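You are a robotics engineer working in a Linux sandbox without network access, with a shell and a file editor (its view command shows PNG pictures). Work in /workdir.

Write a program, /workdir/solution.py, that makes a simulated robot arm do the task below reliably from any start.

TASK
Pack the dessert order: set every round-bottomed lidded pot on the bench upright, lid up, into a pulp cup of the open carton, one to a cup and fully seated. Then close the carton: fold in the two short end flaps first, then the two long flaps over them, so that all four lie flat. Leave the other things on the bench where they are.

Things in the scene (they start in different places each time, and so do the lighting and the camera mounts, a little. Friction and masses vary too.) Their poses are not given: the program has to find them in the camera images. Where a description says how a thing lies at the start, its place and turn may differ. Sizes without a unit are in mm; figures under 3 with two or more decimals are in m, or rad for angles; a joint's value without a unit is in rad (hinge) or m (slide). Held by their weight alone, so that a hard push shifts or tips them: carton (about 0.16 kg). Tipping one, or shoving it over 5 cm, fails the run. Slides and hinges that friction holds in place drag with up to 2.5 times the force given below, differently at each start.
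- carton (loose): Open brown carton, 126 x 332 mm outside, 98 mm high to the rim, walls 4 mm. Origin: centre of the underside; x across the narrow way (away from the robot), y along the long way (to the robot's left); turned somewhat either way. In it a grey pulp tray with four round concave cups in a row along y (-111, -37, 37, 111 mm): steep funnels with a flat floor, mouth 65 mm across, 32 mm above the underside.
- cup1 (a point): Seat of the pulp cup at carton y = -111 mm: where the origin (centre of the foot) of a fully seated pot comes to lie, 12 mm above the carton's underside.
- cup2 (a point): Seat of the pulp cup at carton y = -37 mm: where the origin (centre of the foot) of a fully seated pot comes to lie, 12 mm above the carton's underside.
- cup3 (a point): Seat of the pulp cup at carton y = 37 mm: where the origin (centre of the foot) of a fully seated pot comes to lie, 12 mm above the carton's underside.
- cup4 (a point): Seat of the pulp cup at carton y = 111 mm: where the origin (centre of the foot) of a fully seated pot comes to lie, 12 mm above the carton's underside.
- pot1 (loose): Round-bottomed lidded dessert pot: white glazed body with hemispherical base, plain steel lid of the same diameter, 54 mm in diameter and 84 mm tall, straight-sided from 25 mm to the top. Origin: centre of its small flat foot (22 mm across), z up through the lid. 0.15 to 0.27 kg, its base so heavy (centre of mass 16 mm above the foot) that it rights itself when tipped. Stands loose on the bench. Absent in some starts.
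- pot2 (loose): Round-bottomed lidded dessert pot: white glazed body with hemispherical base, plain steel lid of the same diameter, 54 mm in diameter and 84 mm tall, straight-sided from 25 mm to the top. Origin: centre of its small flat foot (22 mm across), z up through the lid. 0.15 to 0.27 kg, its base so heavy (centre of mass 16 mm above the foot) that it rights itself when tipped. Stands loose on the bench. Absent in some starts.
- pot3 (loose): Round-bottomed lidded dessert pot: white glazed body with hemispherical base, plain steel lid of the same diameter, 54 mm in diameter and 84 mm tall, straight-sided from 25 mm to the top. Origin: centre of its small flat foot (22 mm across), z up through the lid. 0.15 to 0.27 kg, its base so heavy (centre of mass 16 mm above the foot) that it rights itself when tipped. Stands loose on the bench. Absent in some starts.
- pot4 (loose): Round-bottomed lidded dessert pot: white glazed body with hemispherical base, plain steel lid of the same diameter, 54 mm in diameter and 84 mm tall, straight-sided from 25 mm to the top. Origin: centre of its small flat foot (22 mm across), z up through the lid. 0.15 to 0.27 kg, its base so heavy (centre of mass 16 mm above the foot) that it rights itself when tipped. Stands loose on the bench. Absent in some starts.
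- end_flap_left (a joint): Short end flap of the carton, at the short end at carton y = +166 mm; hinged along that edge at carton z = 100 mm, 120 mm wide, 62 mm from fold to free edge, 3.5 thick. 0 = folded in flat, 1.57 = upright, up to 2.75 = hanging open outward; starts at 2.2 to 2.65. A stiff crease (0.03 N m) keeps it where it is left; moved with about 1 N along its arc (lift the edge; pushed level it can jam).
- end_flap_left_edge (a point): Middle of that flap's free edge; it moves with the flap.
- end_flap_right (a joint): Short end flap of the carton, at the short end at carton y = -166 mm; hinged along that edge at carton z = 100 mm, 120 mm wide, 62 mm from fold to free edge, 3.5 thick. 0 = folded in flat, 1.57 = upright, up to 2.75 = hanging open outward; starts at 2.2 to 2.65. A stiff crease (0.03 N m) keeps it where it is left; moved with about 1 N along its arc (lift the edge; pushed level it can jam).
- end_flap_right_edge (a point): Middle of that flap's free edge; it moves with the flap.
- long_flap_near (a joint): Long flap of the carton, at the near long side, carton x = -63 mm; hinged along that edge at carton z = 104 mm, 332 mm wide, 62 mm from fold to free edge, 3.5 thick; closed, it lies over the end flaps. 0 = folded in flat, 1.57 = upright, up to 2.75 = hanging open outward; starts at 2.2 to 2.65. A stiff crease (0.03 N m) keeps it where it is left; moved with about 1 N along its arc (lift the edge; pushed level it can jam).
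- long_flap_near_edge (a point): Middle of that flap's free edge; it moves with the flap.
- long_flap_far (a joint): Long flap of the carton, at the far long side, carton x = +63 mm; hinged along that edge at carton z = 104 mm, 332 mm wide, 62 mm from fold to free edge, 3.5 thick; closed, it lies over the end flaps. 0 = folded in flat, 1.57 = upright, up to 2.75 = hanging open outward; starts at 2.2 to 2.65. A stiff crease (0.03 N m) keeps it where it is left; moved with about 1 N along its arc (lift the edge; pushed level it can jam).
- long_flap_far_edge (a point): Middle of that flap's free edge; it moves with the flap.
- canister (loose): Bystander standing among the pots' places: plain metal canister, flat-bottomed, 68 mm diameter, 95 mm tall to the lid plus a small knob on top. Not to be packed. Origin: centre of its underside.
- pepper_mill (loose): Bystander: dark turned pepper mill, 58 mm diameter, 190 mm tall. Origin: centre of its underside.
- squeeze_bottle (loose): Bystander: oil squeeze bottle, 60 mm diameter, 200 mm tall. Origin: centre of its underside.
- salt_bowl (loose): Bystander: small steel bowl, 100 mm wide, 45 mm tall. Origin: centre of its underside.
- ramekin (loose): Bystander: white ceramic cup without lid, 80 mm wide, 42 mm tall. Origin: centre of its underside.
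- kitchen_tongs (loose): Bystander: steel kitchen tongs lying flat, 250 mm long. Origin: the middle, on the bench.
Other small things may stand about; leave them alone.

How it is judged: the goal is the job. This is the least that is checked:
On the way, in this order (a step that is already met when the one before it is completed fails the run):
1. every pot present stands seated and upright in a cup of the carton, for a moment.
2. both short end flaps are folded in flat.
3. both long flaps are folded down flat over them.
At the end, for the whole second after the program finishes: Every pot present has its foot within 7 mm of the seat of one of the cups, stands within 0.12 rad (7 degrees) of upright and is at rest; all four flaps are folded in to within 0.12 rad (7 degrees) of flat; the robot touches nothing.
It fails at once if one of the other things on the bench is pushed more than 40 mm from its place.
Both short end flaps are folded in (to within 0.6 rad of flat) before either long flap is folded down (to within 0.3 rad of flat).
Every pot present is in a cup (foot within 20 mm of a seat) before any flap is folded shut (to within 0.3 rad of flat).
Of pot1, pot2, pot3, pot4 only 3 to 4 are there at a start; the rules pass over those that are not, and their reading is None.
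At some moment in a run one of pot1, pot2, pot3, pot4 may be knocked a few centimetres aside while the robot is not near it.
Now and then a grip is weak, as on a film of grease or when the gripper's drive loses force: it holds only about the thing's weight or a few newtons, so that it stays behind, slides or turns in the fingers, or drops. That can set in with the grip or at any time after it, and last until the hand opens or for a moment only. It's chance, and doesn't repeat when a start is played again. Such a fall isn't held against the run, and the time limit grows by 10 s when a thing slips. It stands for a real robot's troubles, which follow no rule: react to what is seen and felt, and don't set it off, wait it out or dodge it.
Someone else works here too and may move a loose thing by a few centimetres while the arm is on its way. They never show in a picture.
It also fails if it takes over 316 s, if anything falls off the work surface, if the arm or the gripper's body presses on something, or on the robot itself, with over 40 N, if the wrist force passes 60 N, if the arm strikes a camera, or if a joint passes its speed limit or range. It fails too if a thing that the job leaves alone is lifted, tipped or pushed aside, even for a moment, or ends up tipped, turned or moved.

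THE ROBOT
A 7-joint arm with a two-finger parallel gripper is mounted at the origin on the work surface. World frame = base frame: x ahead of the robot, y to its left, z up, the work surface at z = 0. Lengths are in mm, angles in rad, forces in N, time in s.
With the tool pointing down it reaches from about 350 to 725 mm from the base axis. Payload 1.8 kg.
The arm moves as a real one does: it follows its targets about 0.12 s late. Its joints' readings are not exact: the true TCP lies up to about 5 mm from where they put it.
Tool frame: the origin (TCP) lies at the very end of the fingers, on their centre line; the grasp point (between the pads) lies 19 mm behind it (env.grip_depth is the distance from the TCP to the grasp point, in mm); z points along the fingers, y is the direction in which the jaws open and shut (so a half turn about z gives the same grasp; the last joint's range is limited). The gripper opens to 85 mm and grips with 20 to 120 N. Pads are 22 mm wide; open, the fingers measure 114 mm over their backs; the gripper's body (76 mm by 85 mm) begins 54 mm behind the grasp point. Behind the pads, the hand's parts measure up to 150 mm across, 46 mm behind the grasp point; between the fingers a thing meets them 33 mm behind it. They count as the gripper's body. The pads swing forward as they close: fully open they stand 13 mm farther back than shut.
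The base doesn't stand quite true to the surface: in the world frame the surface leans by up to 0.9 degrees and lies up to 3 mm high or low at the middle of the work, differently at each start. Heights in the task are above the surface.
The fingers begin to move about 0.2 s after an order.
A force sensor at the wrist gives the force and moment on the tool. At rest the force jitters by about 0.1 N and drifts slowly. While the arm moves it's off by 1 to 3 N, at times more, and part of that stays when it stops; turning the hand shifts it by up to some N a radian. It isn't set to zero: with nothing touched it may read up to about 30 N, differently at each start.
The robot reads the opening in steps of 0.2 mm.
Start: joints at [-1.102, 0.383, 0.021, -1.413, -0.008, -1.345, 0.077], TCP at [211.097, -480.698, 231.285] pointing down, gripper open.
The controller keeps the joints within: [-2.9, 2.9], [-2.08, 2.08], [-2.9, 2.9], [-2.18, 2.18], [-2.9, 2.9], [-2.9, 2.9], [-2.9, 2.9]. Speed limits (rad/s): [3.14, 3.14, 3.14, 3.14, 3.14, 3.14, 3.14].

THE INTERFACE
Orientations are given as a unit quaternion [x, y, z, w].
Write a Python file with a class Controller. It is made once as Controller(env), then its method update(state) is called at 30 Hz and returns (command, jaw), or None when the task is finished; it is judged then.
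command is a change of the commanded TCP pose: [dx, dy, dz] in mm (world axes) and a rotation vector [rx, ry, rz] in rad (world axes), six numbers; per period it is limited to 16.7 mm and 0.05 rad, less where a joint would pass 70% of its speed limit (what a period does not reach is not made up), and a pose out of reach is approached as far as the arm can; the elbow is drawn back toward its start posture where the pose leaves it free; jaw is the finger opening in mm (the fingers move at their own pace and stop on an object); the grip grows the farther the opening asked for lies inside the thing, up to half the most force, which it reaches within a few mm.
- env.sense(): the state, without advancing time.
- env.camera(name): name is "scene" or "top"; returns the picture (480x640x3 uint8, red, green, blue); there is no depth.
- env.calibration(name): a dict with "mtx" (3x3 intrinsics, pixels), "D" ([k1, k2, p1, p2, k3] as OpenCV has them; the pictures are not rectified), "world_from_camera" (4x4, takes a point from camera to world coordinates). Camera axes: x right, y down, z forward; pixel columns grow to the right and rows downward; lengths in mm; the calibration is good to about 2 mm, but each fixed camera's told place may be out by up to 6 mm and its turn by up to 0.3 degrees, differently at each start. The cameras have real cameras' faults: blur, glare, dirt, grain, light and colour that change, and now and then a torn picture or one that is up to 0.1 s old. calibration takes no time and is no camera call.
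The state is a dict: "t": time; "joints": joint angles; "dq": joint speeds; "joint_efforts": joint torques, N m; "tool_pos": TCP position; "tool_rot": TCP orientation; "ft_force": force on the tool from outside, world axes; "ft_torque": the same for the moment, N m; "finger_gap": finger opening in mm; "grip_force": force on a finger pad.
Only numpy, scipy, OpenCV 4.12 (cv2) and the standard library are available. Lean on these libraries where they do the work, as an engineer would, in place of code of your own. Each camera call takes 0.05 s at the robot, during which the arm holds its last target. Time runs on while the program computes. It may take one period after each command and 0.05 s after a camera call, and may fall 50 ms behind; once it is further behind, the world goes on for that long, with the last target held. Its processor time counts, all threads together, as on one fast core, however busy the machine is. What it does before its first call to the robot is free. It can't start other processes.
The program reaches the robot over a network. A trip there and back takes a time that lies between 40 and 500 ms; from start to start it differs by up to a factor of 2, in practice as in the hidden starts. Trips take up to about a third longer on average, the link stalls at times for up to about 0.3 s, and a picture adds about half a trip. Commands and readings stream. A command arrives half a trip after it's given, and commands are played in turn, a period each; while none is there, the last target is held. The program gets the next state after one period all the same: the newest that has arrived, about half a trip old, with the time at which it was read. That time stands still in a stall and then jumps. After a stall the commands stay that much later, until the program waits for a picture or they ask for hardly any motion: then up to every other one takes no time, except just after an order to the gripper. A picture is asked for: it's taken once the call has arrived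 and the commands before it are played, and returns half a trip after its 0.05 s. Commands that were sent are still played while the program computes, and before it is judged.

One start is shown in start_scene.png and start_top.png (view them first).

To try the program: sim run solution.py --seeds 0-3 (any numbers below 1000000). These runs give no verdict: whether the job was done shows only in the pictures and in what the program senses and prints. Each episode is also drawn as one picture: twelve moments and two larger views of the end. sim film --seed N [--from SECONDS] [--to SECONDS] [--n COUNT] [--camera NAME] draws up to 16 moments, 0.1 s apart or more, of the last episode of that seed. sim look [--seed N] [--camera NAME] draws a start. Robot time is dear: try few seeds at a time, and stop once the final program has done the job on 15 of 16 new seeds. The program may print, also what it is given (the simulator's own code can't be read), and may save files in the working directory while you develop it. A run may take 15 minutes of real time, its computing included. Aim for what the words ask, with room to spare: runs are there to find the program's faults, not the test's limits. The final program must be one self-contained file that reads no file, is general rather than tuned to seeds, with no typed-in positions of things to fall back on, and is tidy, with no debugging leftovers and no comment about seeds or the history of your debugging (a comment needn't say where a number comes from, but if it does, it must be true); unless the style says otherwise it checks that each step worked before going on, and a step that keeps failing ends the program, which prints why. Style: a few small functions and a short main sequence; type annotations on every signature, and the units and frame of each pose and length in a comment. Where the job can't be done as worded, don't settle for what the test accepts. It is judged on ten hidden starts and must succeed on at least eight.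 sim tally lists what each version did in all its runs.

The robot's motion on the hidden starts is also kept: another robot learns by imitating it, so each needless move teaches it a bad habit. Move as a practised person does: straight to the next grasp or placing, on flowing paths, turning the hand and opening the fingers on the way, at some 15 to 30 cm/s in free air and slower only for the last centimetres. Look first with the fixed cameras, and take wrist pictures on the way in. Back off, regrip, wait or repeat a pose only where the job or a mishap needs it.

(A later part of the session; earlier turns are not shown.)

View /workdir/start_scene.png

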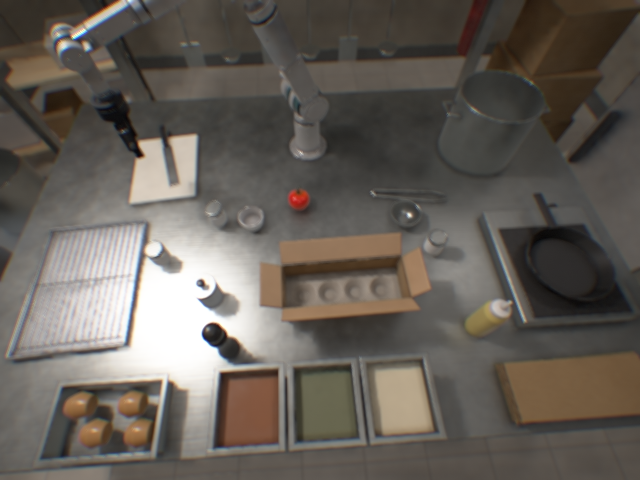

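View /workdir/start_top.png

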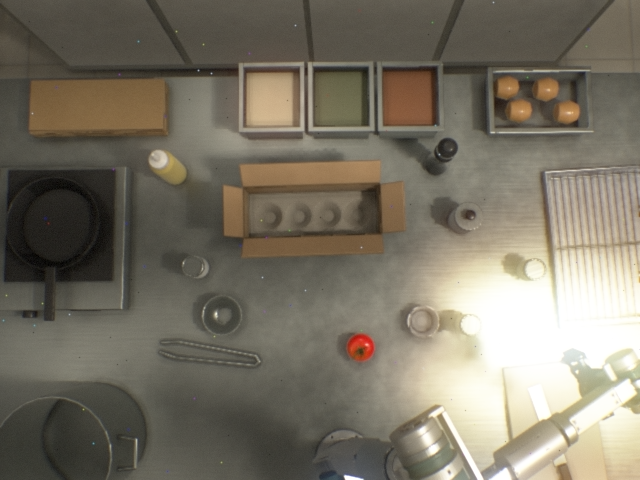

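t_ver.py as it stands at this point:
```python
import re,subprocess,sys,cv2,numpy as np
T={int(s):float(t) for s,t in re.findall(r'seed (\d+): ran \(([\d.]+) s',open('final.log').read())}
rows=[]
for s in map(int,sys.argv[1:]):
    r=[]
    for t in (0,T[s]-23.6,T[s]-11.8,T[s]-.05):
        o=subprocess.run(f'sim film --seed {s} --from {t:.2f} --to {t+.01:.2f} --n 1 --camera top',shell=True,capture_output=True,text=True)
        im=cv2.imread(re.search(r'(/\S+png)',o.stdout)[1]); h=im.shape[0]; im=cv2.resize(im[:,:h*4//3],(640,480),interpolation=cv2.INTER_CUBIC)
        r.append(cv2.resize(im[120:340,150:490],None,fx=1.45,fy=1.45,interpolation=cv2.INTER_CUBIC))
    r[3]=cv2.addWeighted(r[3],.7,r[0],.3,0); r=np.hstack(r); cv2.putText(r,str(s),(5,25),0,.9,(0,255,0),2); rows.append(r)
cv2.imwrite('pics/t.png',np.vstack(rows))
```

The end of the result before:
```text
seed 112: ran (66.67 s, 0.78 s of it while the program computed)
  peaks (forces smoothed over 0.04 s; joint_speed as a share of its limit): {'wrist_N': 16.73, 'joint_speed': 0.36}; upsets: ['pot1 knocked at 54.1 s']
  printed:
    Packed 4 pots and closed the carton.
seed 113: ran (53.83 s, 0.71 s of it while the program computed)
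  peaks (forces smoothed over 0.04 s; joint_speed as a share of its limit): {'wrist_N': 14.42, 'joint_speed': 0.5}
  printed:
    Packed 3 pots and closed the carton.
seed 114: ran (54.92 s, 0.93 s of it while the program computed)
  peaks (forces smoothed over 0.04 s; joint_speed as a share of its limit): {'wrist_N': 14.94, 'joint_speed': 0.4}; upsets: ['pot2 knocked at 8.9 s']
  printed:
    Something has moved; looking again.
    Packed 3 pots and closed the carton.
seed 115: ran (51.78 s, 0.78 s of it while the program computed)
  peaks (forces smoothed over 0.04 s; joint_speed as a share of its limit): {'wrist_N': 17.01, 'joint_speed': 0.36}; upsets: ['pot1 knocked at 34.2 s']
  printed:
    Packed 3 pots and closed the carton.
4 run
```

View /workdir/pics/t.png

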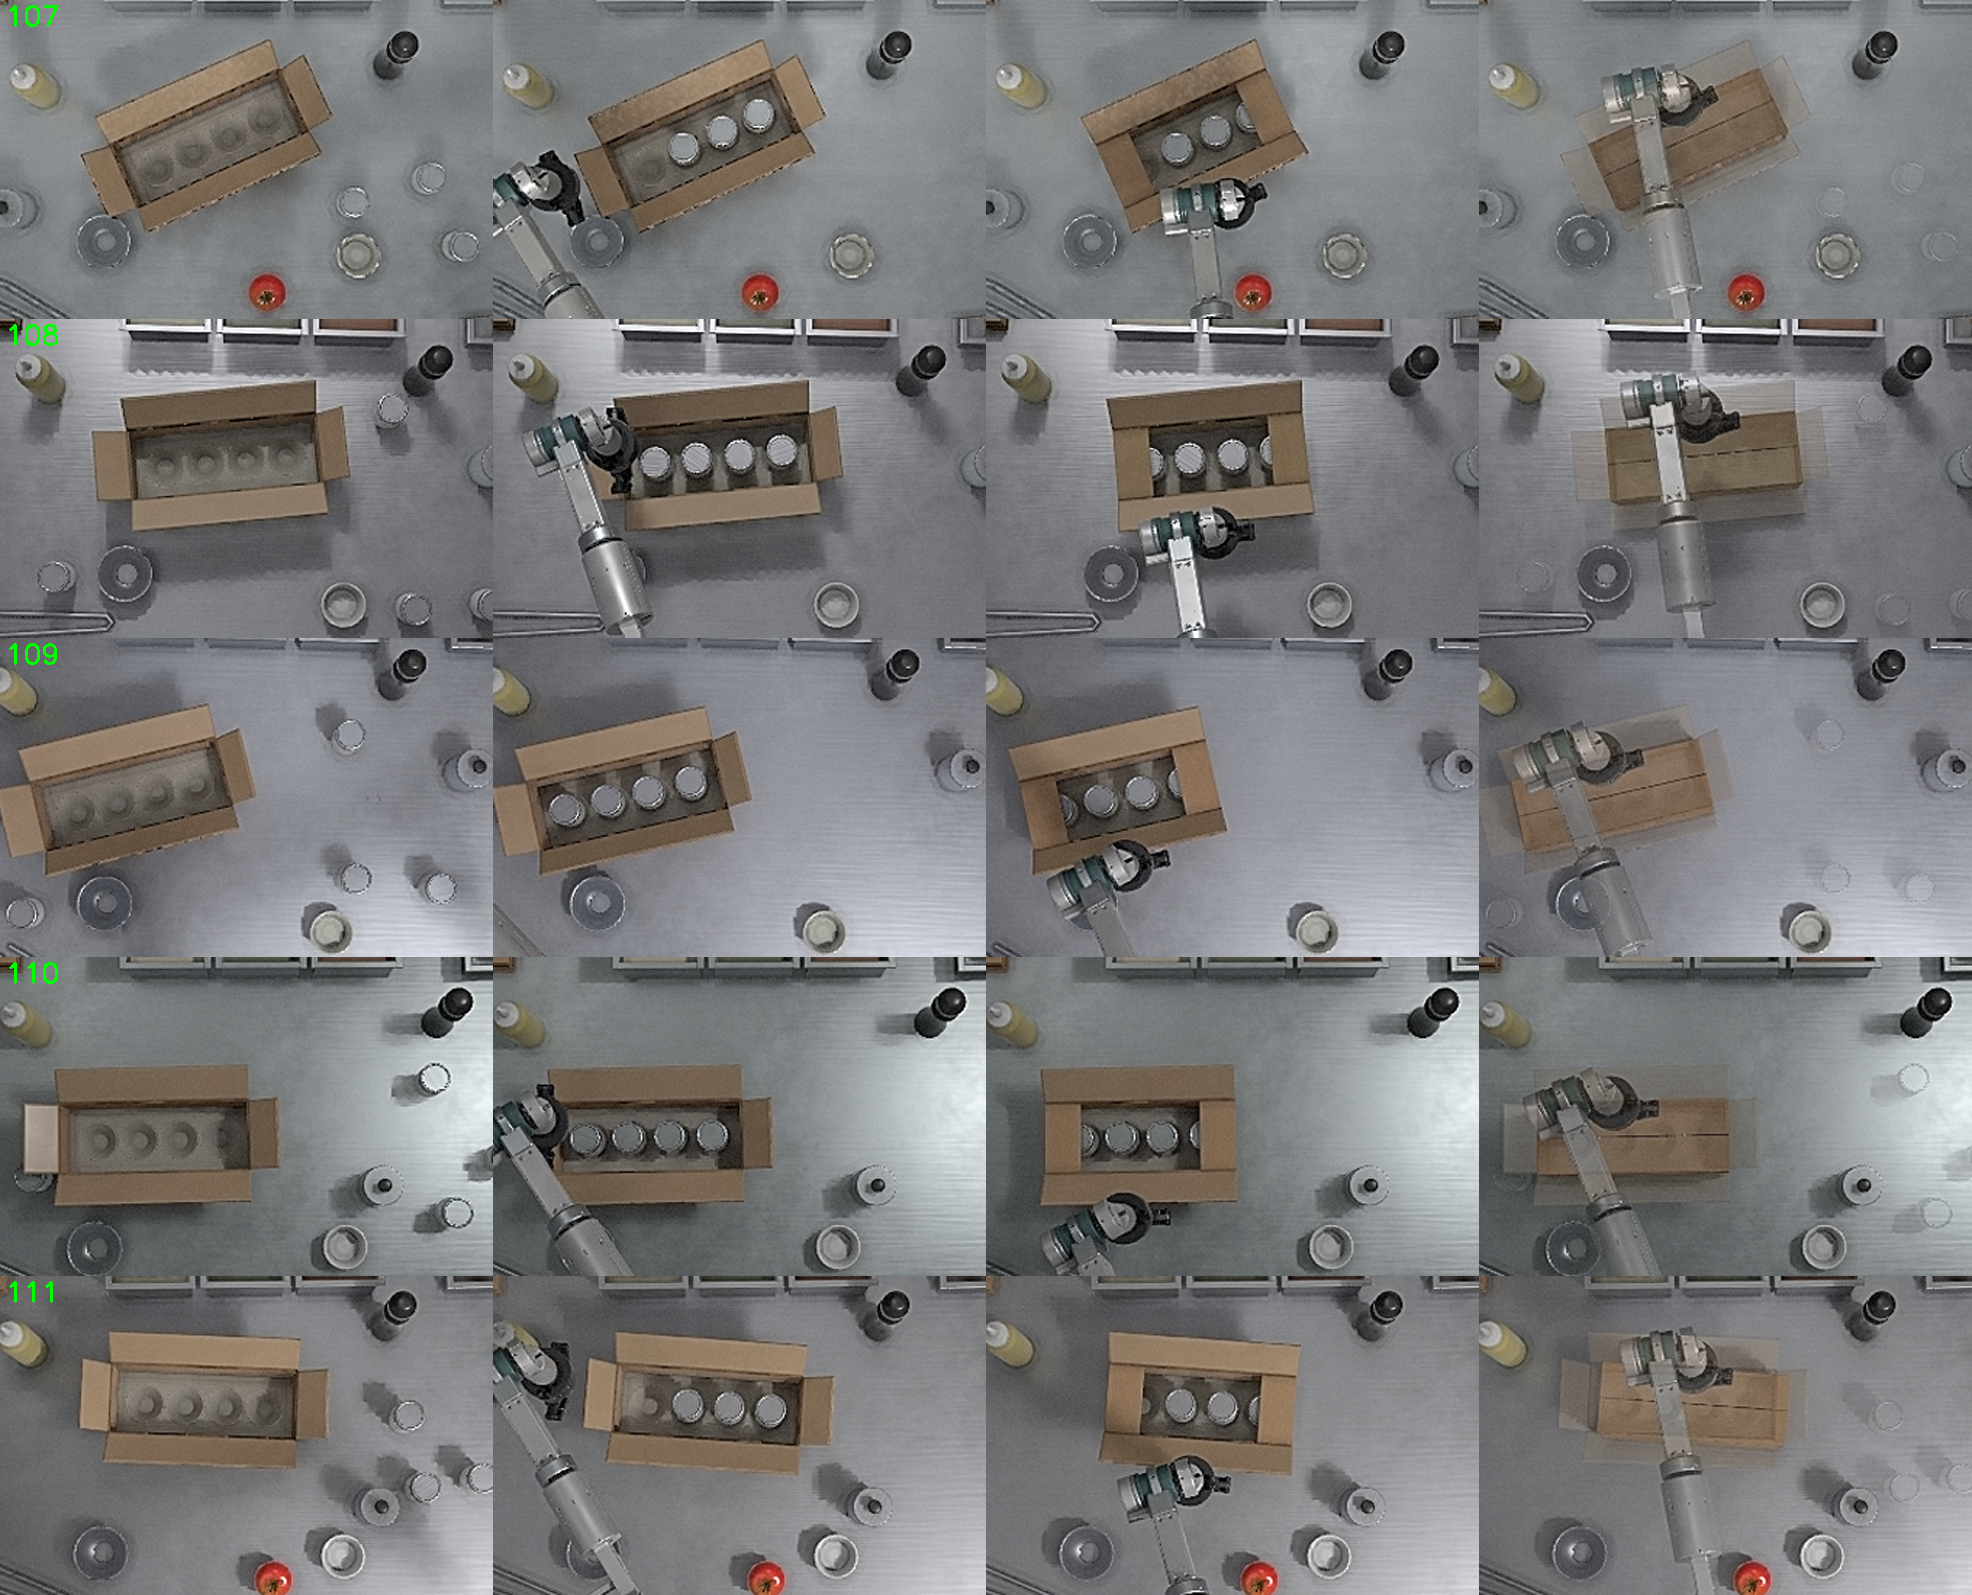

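```bash
cd /workdir && grep -c '^seed 11[6-9]: ran' final.log; sim run solution.py --seeds 116-119 | tee -a final.log | grep -v drawn; python3 t_ver.py 112 113 114 115; cp pics/t.png pics/va.png; python3 t_ver.py 116 117 118 119; cp pics/t.png pics/vb.png; sim film --seed 111 --from 12.4 --to 13.6 --n 4 --camera top | grep -o '/.*png' | xargs -I{} cp {} pics/k111.png; sim tally | tail -4
```

View /workdir/pics/va.png

View /workdir/pics/vb.png

View /workdir/pics/k111.png

```text
0
seed 116: ran (54.23 s, 0.68 s of it while the program computed)
  peaks (forces smoothed over 0.04 s; joint_speed as a share of its limit): {'wrist_N': 17.36, 'joint_speed': 0.37}; upsets: ['pot2 knocked at 48.2 s']
  printed:
    Packed 3 pots and closed the carton.
seed 117: ran (72.17 s, 1.28 s of it while the program computed)
  peaks (forces smoothed over 0.04 s; joint_speed as a share of its limit): {'wrist_N': 14.31, 'joint_speed': 0.49}; upsets: ['pot1 was moved 29 mm at 1.6 s', 'pot1 knocked at 49.7 s']
  printed:
    A pot has moved; looking again.
    Packed 4 pots and closed the carton.
seed 118: ran (64.54 s, 0.78 s of it while the program computed)
  peaks (forces smoothed over 0.04 s; joint_speed as a share of its limit): {'wrist_N': 15.58, 'joint_speed': 0.35}; upsets: ['pot1 was moved 15 mm at 1.9 s', 'pot2 knocked at 23.5 s']
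  printed:
    Something has moved; looking again.
    Packed 4 pots and closed the carton.
seed 119: ran (53.16 s, 0.8 s of it while the program computed)
  peaks (forces smoothed over 0.04 s; joint_speed as a share of its limit): {'wrist_N': 15.46, 'joint_speed': 0.42}; upsets: ['pot1 was moved 27 mm at 4.7 s', 'pot3 knocked at 39.0 s']
  printed:
    Something has moved; looking again.
    Packed 3 pots and closed the carton.
4 run
version 14, dev.py: 1 runs, on seeds 12; peak wrist force 17 N, highest fall 120 mm, largest shift of a thing to be left alone 0 mm
version 15, solution.py: 4 runs, on seeds 100-103; peak wrist force 16 N, highest fall 0 mm, largest shift of a thing to be left alone 0 mm
version 16, dev.py: 1 runs, on seeds 100; peak wrist force 15 N, highest fall 0 mm, largest shift of a thing to be left alone 0 mm
version 17, solution.py as it stands: 17 runs, on seeds 100,104-119; peak wrist force 17 N, highest fall 0 mm, largest shift of a thing to be left alone 1 mm
```

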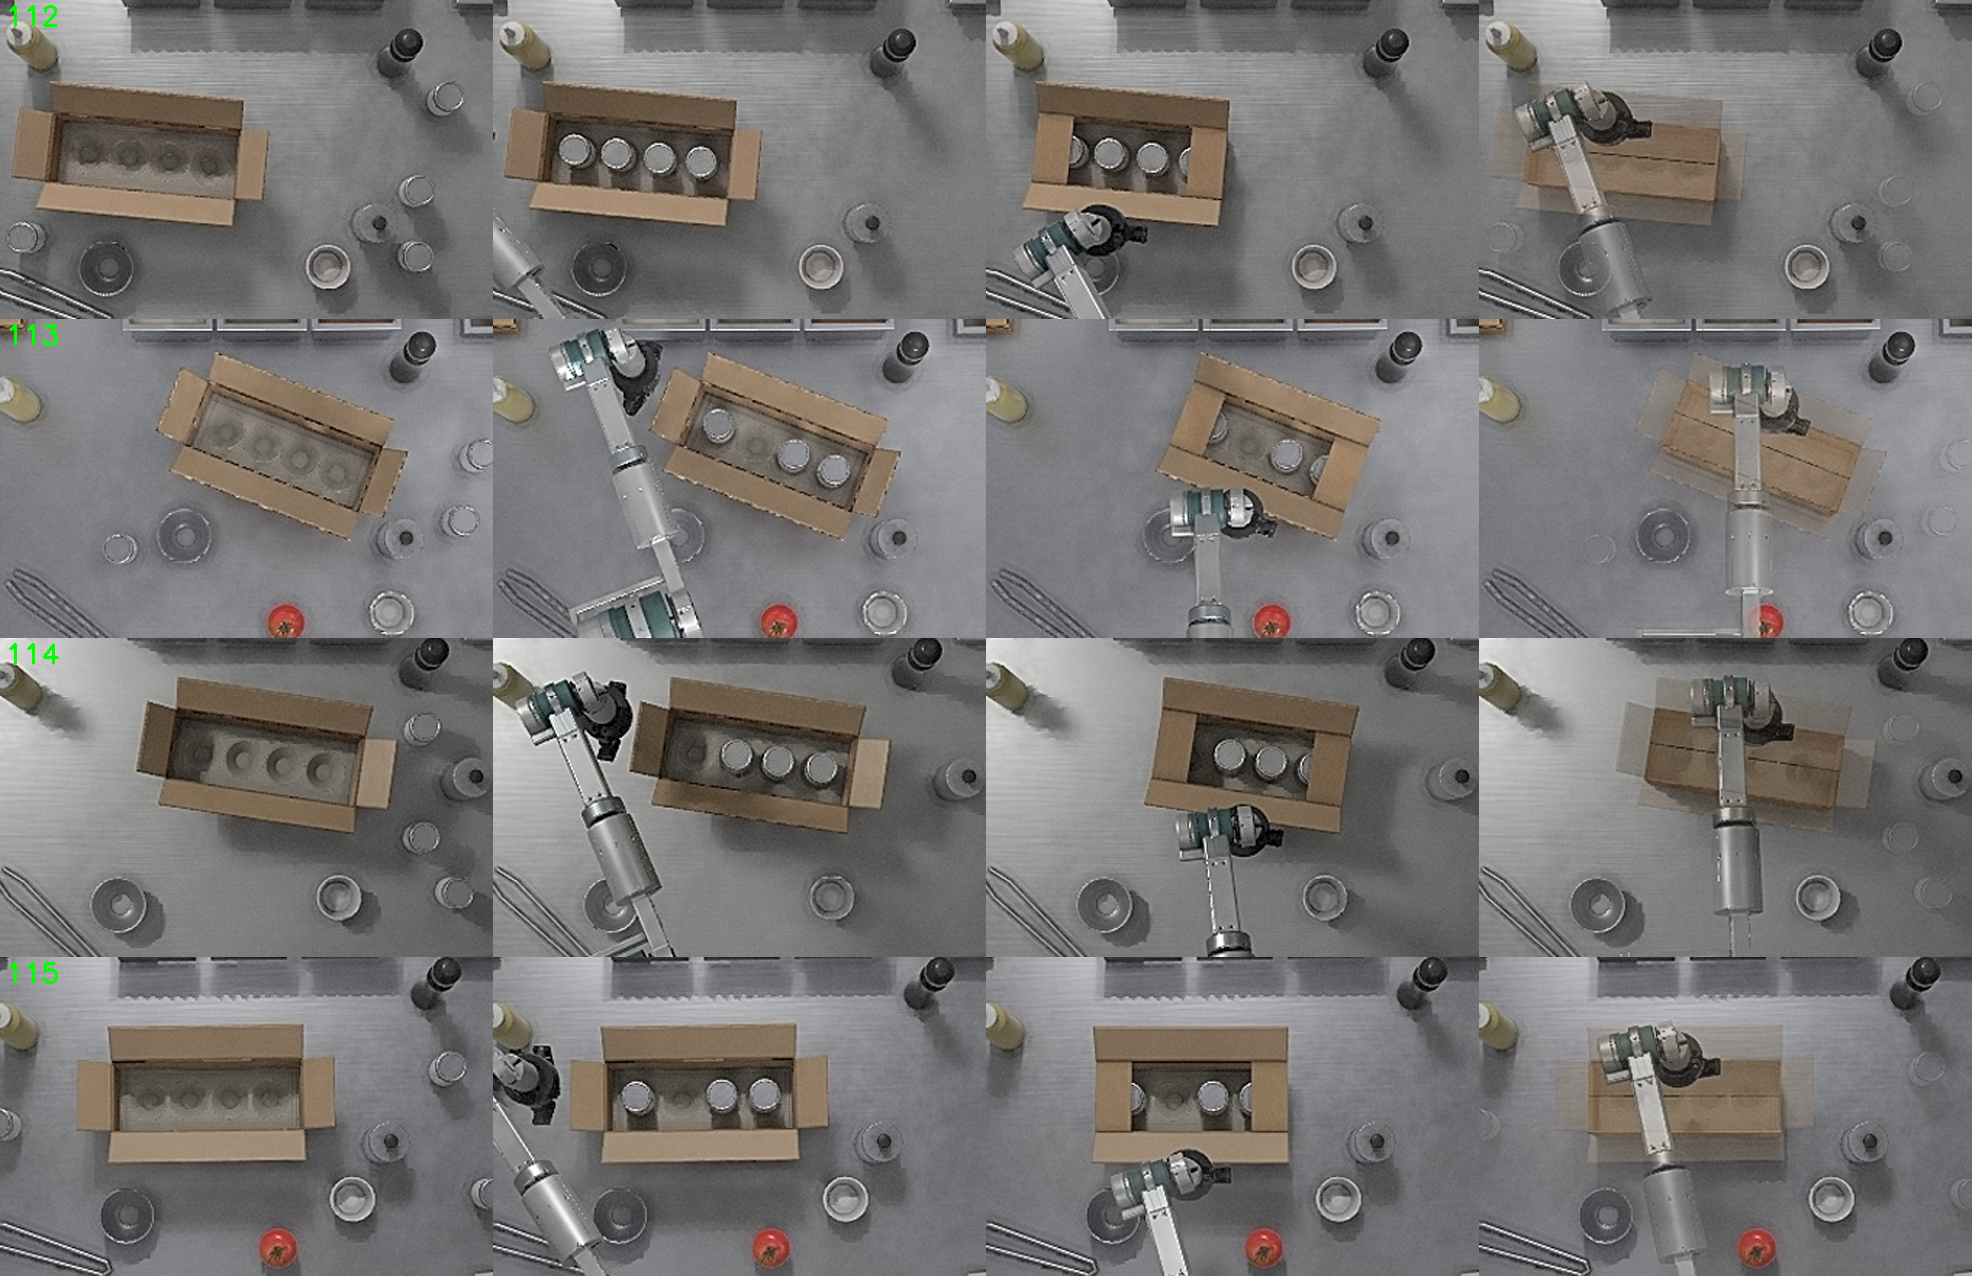

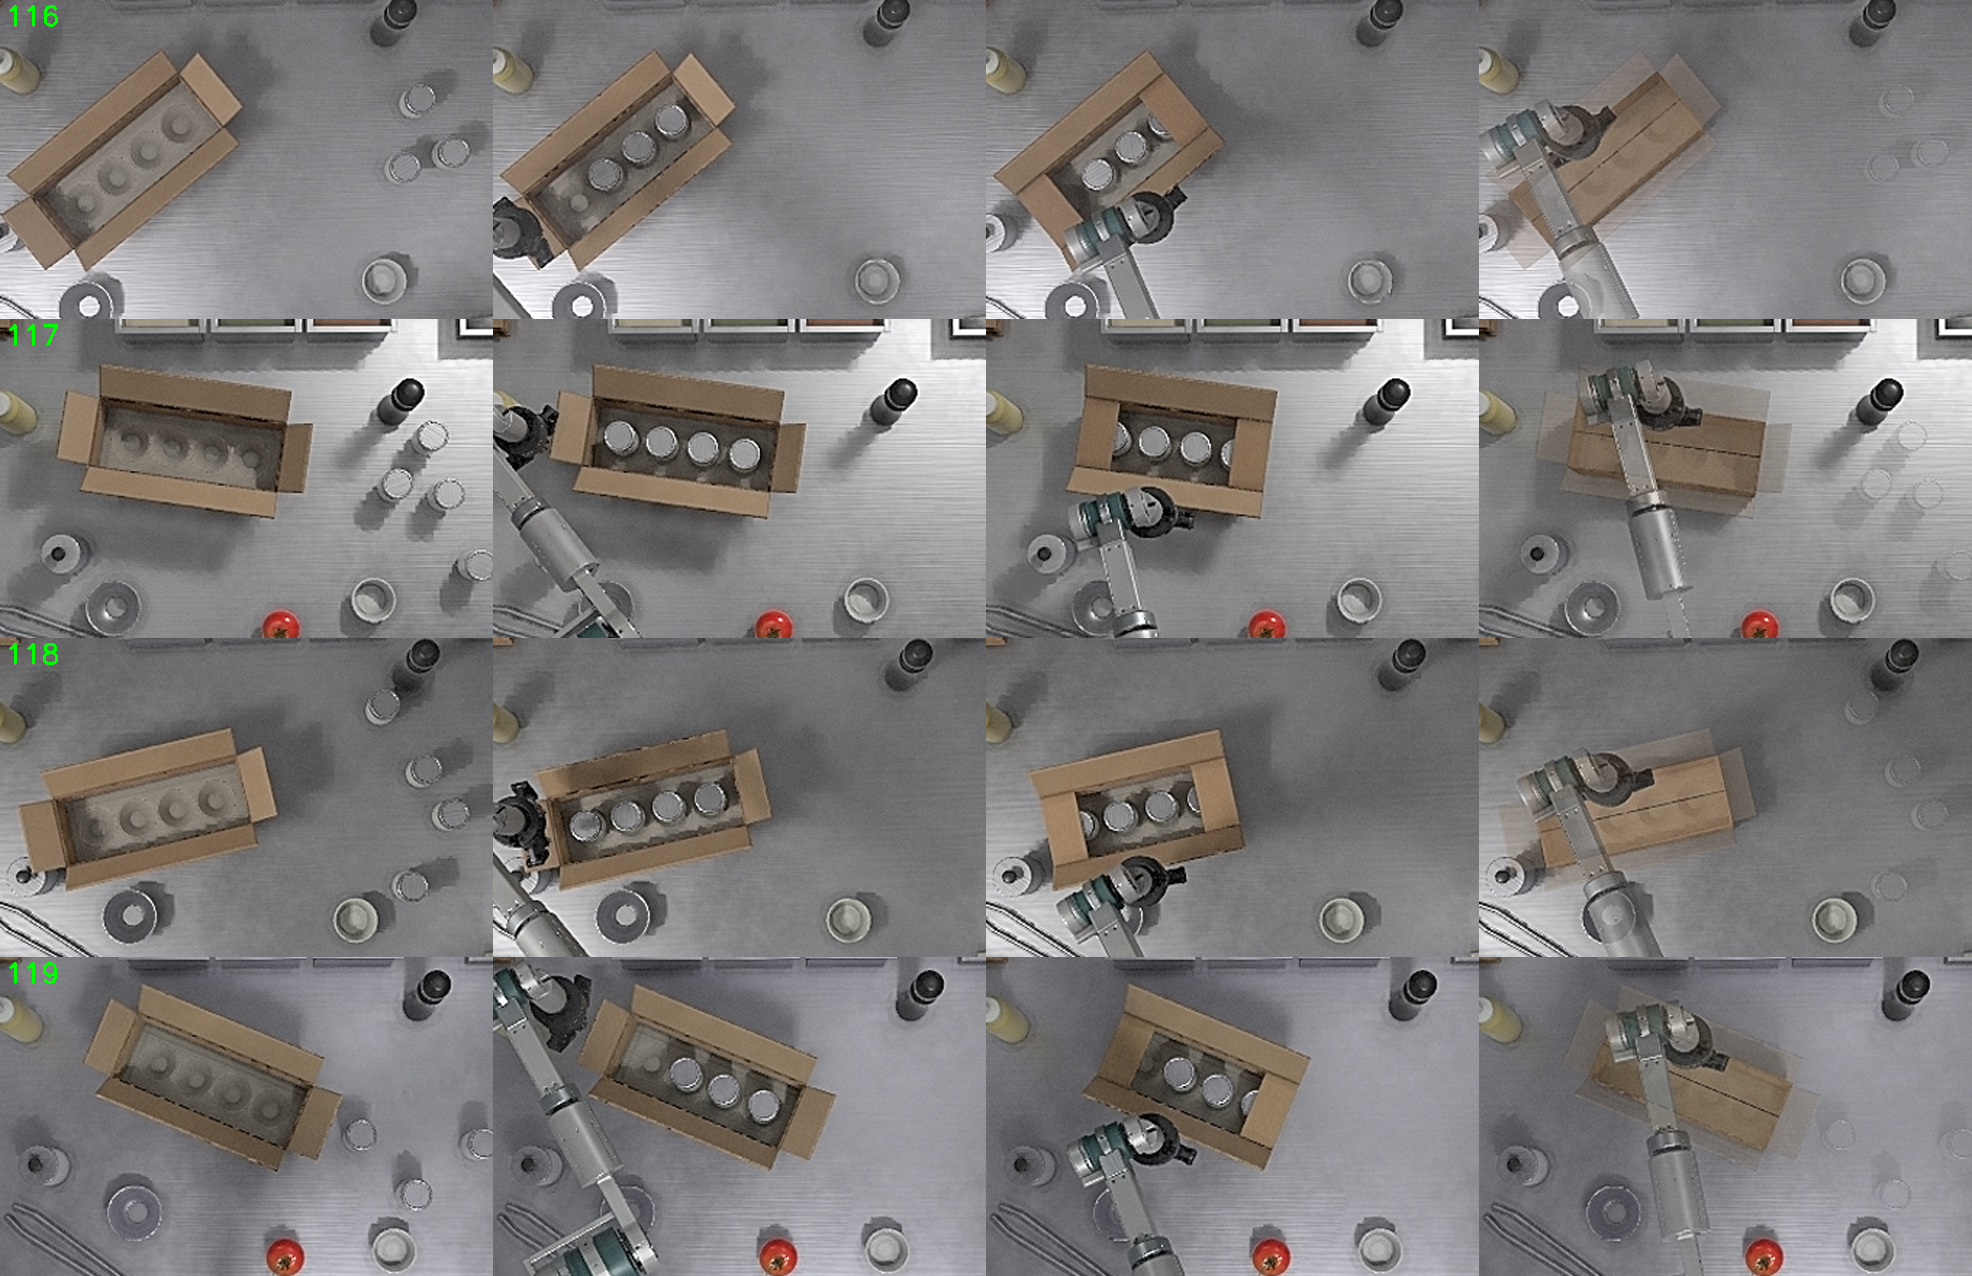

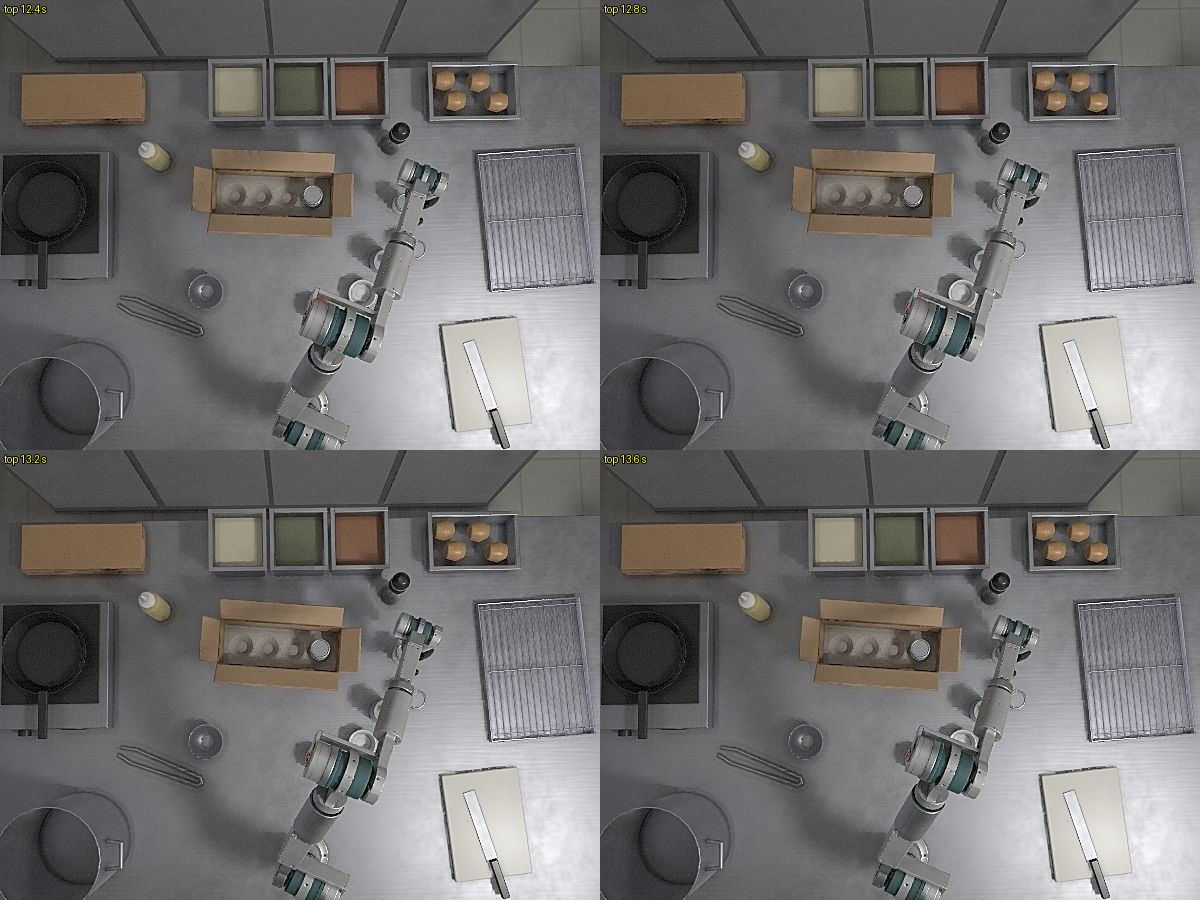

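```bash
cd /workdir && cat > t_shift.py <<'F'
import re,subprocess,cv2,numpy as np
T={int(s):float(t) for s,t in re.findall(r'seed (\d+): ran \(([\d.]+) s',open('final.log').read())}
def fr(s,t,c):
    o=subprocess.run(f'sim film --seed {s} --from {t:.2f} --to {t+.01:.2f} --n 1 --camera {c}',shell=True,capture_output=True,text=True)
    im=cv2.imread(re.search(r'(/\S+png)',o.stdout)[1]); h=im.shape[0]; return cv2.resize(im[:,:h*4//3],(640,480),interpolation=cv2.INTER_CUBIC)
ends=[];dif=[]
for s in [100]+list(range(104,120)):
    a,b=fr(s,0,'scene'),fr(s,T[s]-.05,'scene')
    d=np.clip(128+3*(cv2.GaussianBlur(b.mean(2),(0,0),.7)-cv2.GaussianBlur(a.mean(2),(0,0),.7)),0,255).astype(np.uint8)[170:400,110:550].copy()
    cv2.putText(d,str(s),(5,22),0,.8,255,2); dif.append(d)
    if s in (107,111,113,114,115,116,119):
        e=fr(s,T[s]-.05,'top')[90:400,60:600].copy(); cv2.putText(e,str(s),(5,25),0,.9,(0,255,0),2); ends.append(e)
dif+=[dif[0]*0]*3; ends+=[ends[0]*0]*2
cv2.imwrite('pics/dif.png',np.vstack([np.hstack(dif[i:i+4]) for i in range(0,20,4)]))
cv2.imwrite('pics/ends.png',np.vstack([np.hstack(ends[i:i+3]) for i in range(0,9,3)]))
F
python3 t_shift.py
```

View /workdir/pics/dif.png

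View /workdir/pics/ends.png

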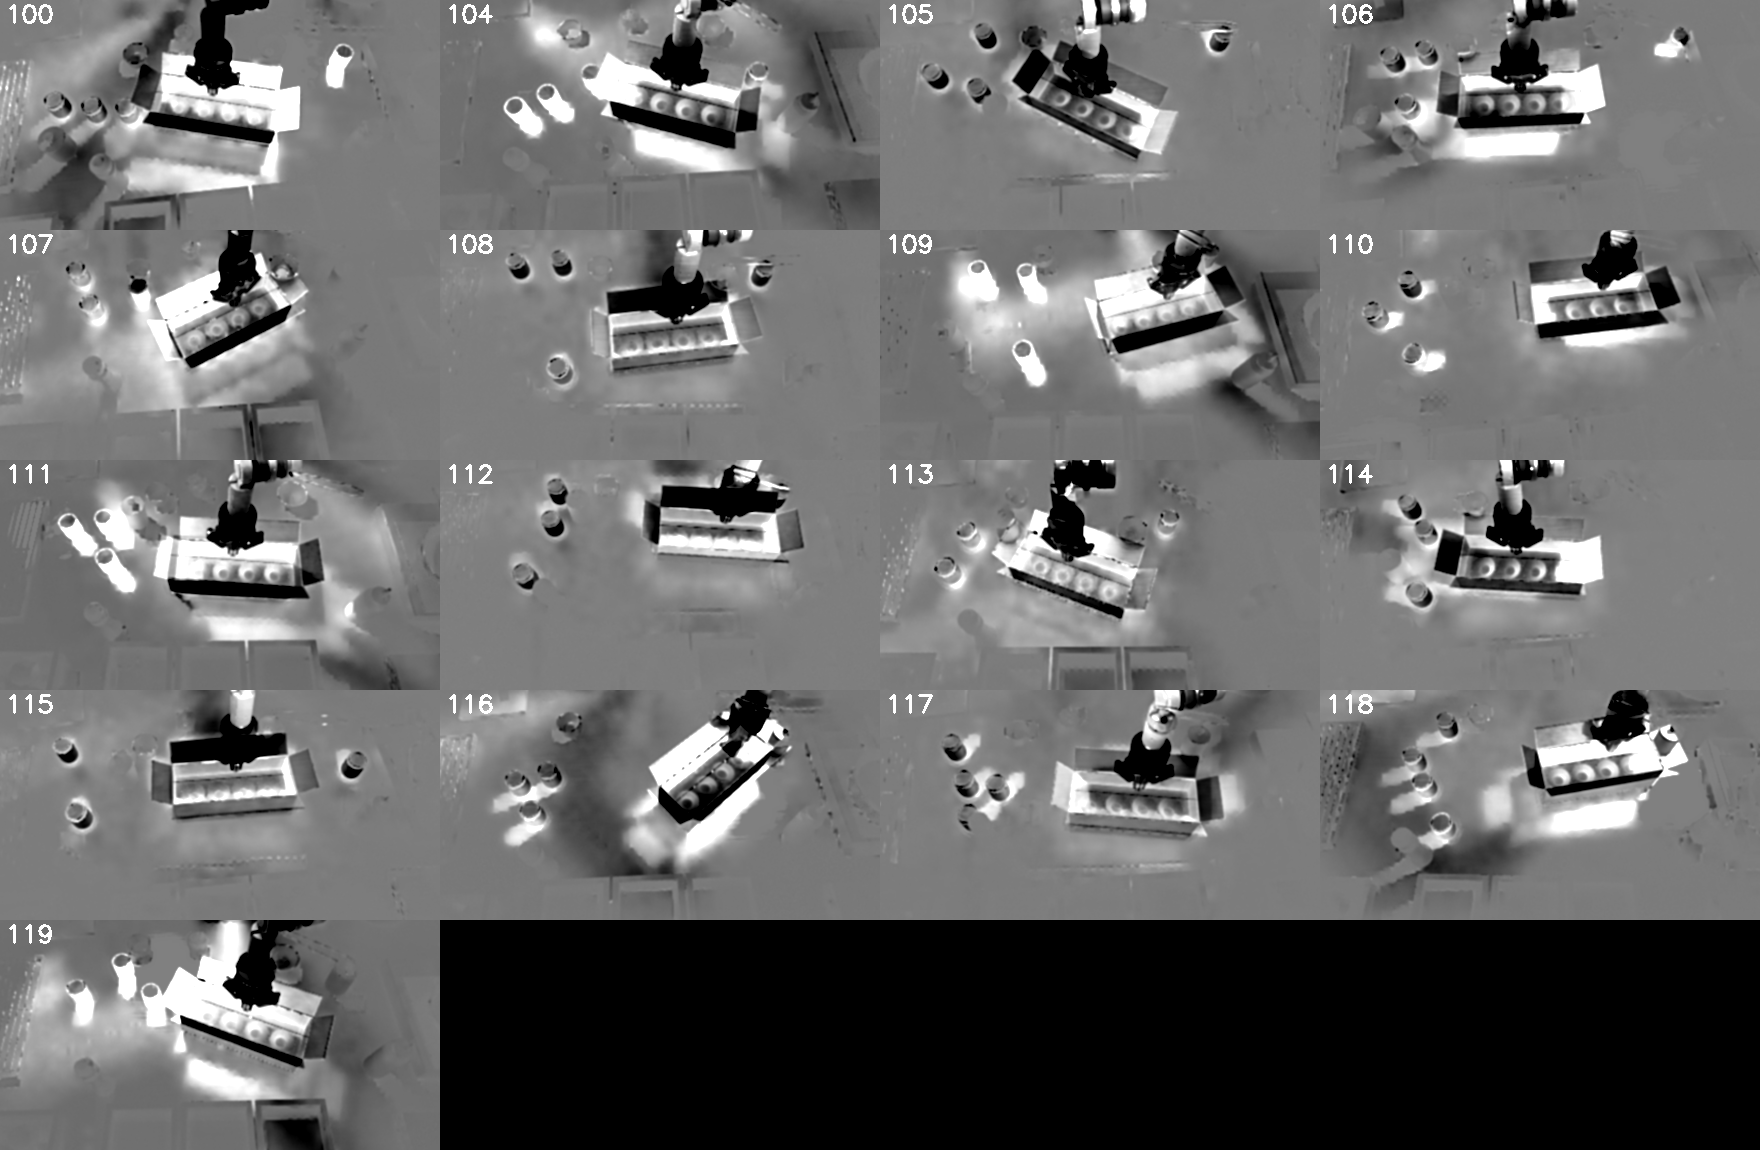

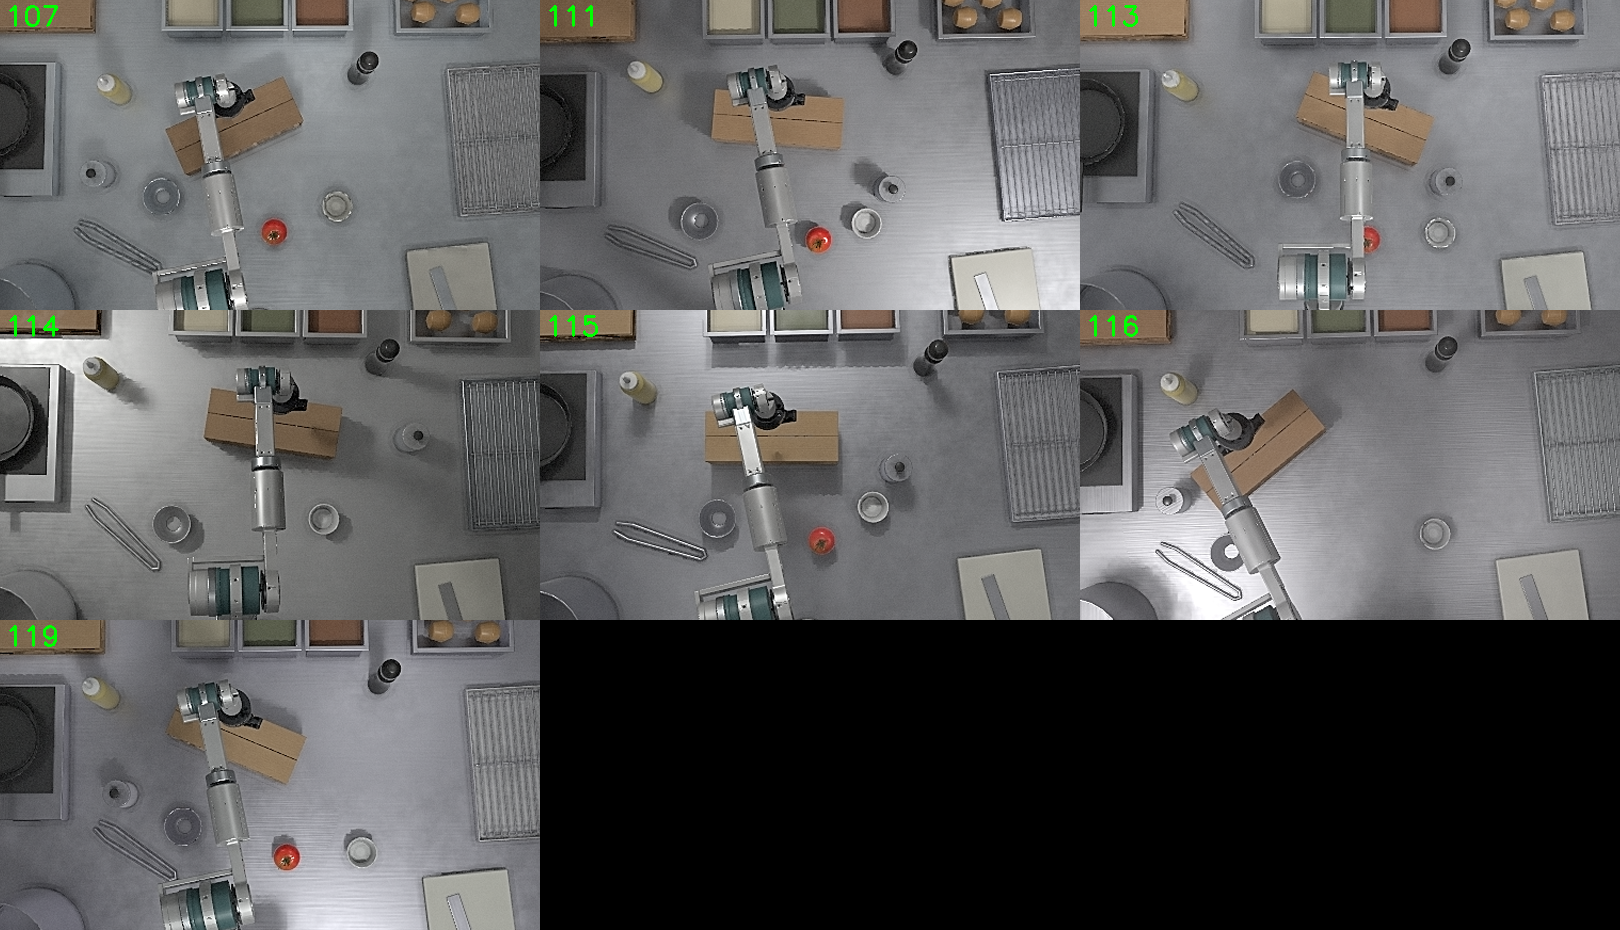

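```bash
cd /workdir && cat > t_can.py <<'F'
import re,subprocess,cv2,numpy as np
T={int(s):float(t) for s,t in re.findall(r'seed (\d+): ran \(([\d.]+) s',open('final.log').read())}
def fr(s,t,c):
    o=subprocess.run(f'sim film --seed {s} --from {t:.2f} --to {t+.01:.2f} --n 1 --camera {c}',shell=True,capture_output=True,text=True)
    im=cv2.imread(re.search(r'(/\S+png)',o.stdout)[1]); h=im.shape[0]; return cv2.resize(im[:,:h*4//3],(640,480),interpolation=cv2.INTER_CUBIC)
rows=[]
for s,(x,y) in ((116,(151,280)),(118,(166,284))):
    for t in (0,5,T[s]-11.8,T[s]-.05):
        g=fr(s,t,'top').mean(2); p=g[y-12:y+13,x-12:x+13]; j,i=cv2.minMaxLoc(cv2.GaussianBlur(p,(0,0),2))[2]; j+=x-12;i+=y-12
        q=g[i-6:i+7,j-6:j+7]; w=np.clip(q.min()+50-q,0,25); Y,X=np.mgrid[i-6:i+7,j-6:j+7]; print(s,round(t,1),round((w*X).sum()/w.sum(),2),round((w*Y).sum()/w.sum(),2))
    r=[]
    for t in T[s]-np.array([23.4,22.8,22.4,22.0,21.6,21.0]):
        im=cv2.resize(fr(s,t,'scene')[165:265,410:490],None,fx=4,fy=4,interpolation=cv2.INTER_CUBIC); cv2.putText(im,f'{s} {t:.1f}',(5,22),0,.7,(0,255,0),2); r.append(im)
    rows.append(np.hstack(r))
cv2.imwrite('pics/t.png',np.vstack(rows))
F
python3 t_can.py
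```

View /workdir/pics/t.png

```text
116 0 146.41 279.29
116 5 146.41 279.3
116 42.4 146.63 279.57
116 54.2 146.6 279.57
118 0 167.55 282.51
118 5 167.48 282.49
118 52.7 166.48 283.35
118 64.5 166.56 283.34
```

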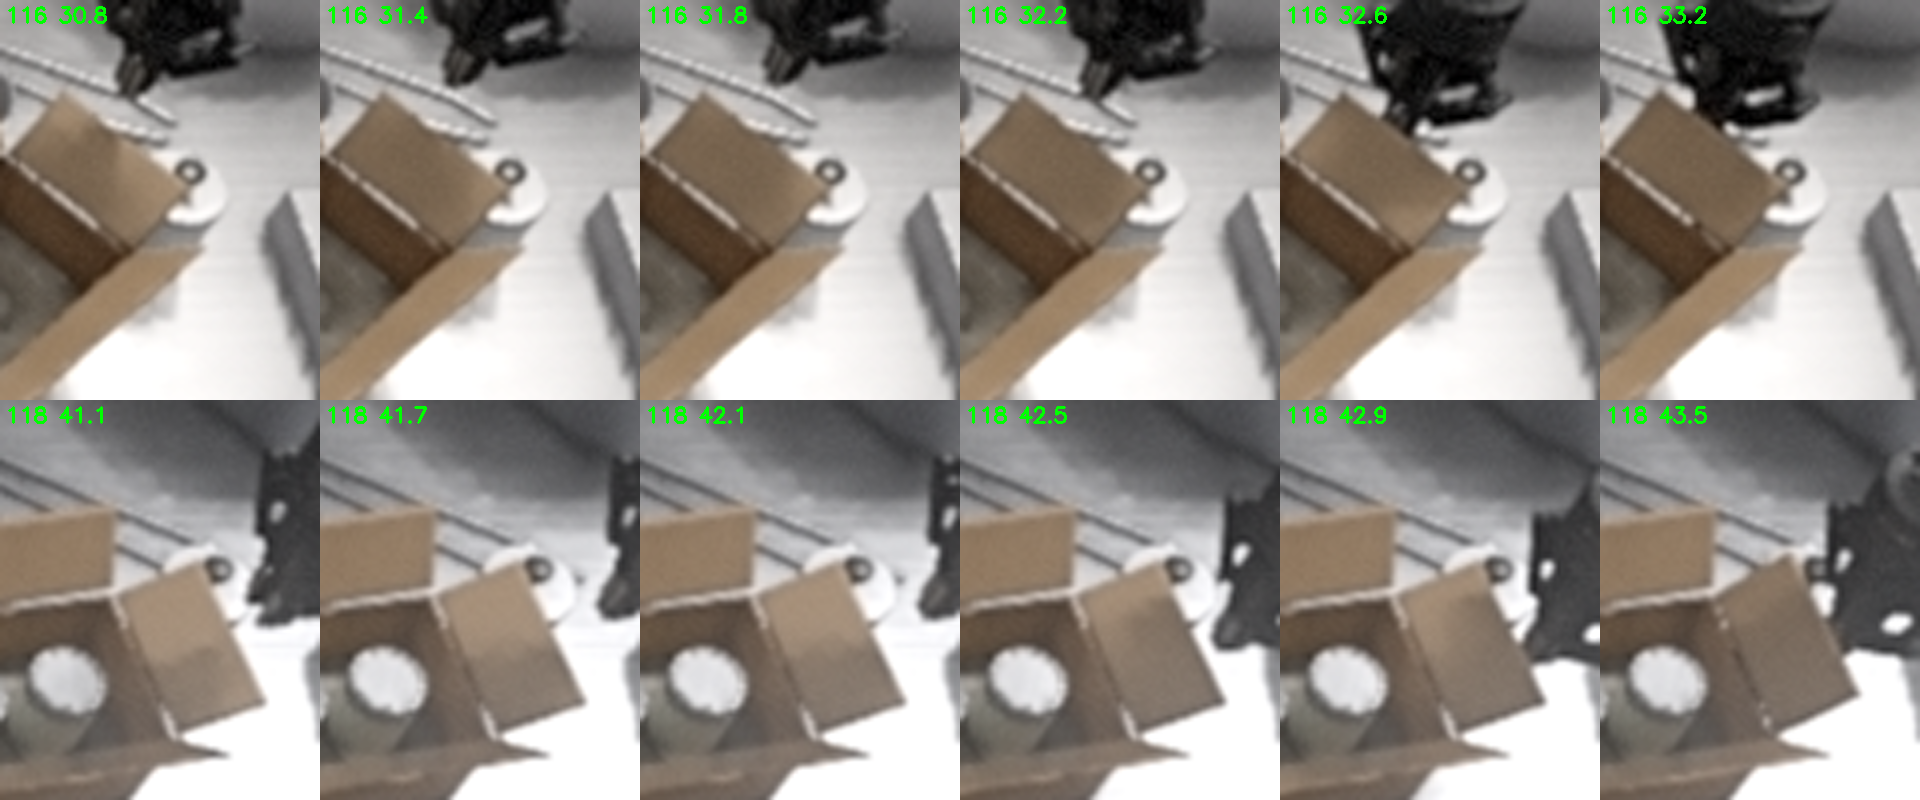

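```bash
cd /workdir && python3 -m pyflakes solution.py; grep -nEi 'seed|debug|todo|open\(|pickle' solution.py; python3 - <<'F'
import ast
t=ast.parse(open('solution.py').read())
print('unannotated:',[f.name for f in ast.walk(t) if isinstance(f,ast.FunctionDef) and (f.returns is None or any(a.annotation is None and a.arg!='self' for a in f.args.args+f.args.kwonlyargs))])
F
wc -l solution.py; sim tally | tail -1
```

```text
unannotated: []
1033 solution.py
version 17, solution.py as it stands: 17 runs, on seeds 100,104-119; peak wrist force 17 N, highest fall 0 mm, largest shift of a thing to be left alone 1 mm
```

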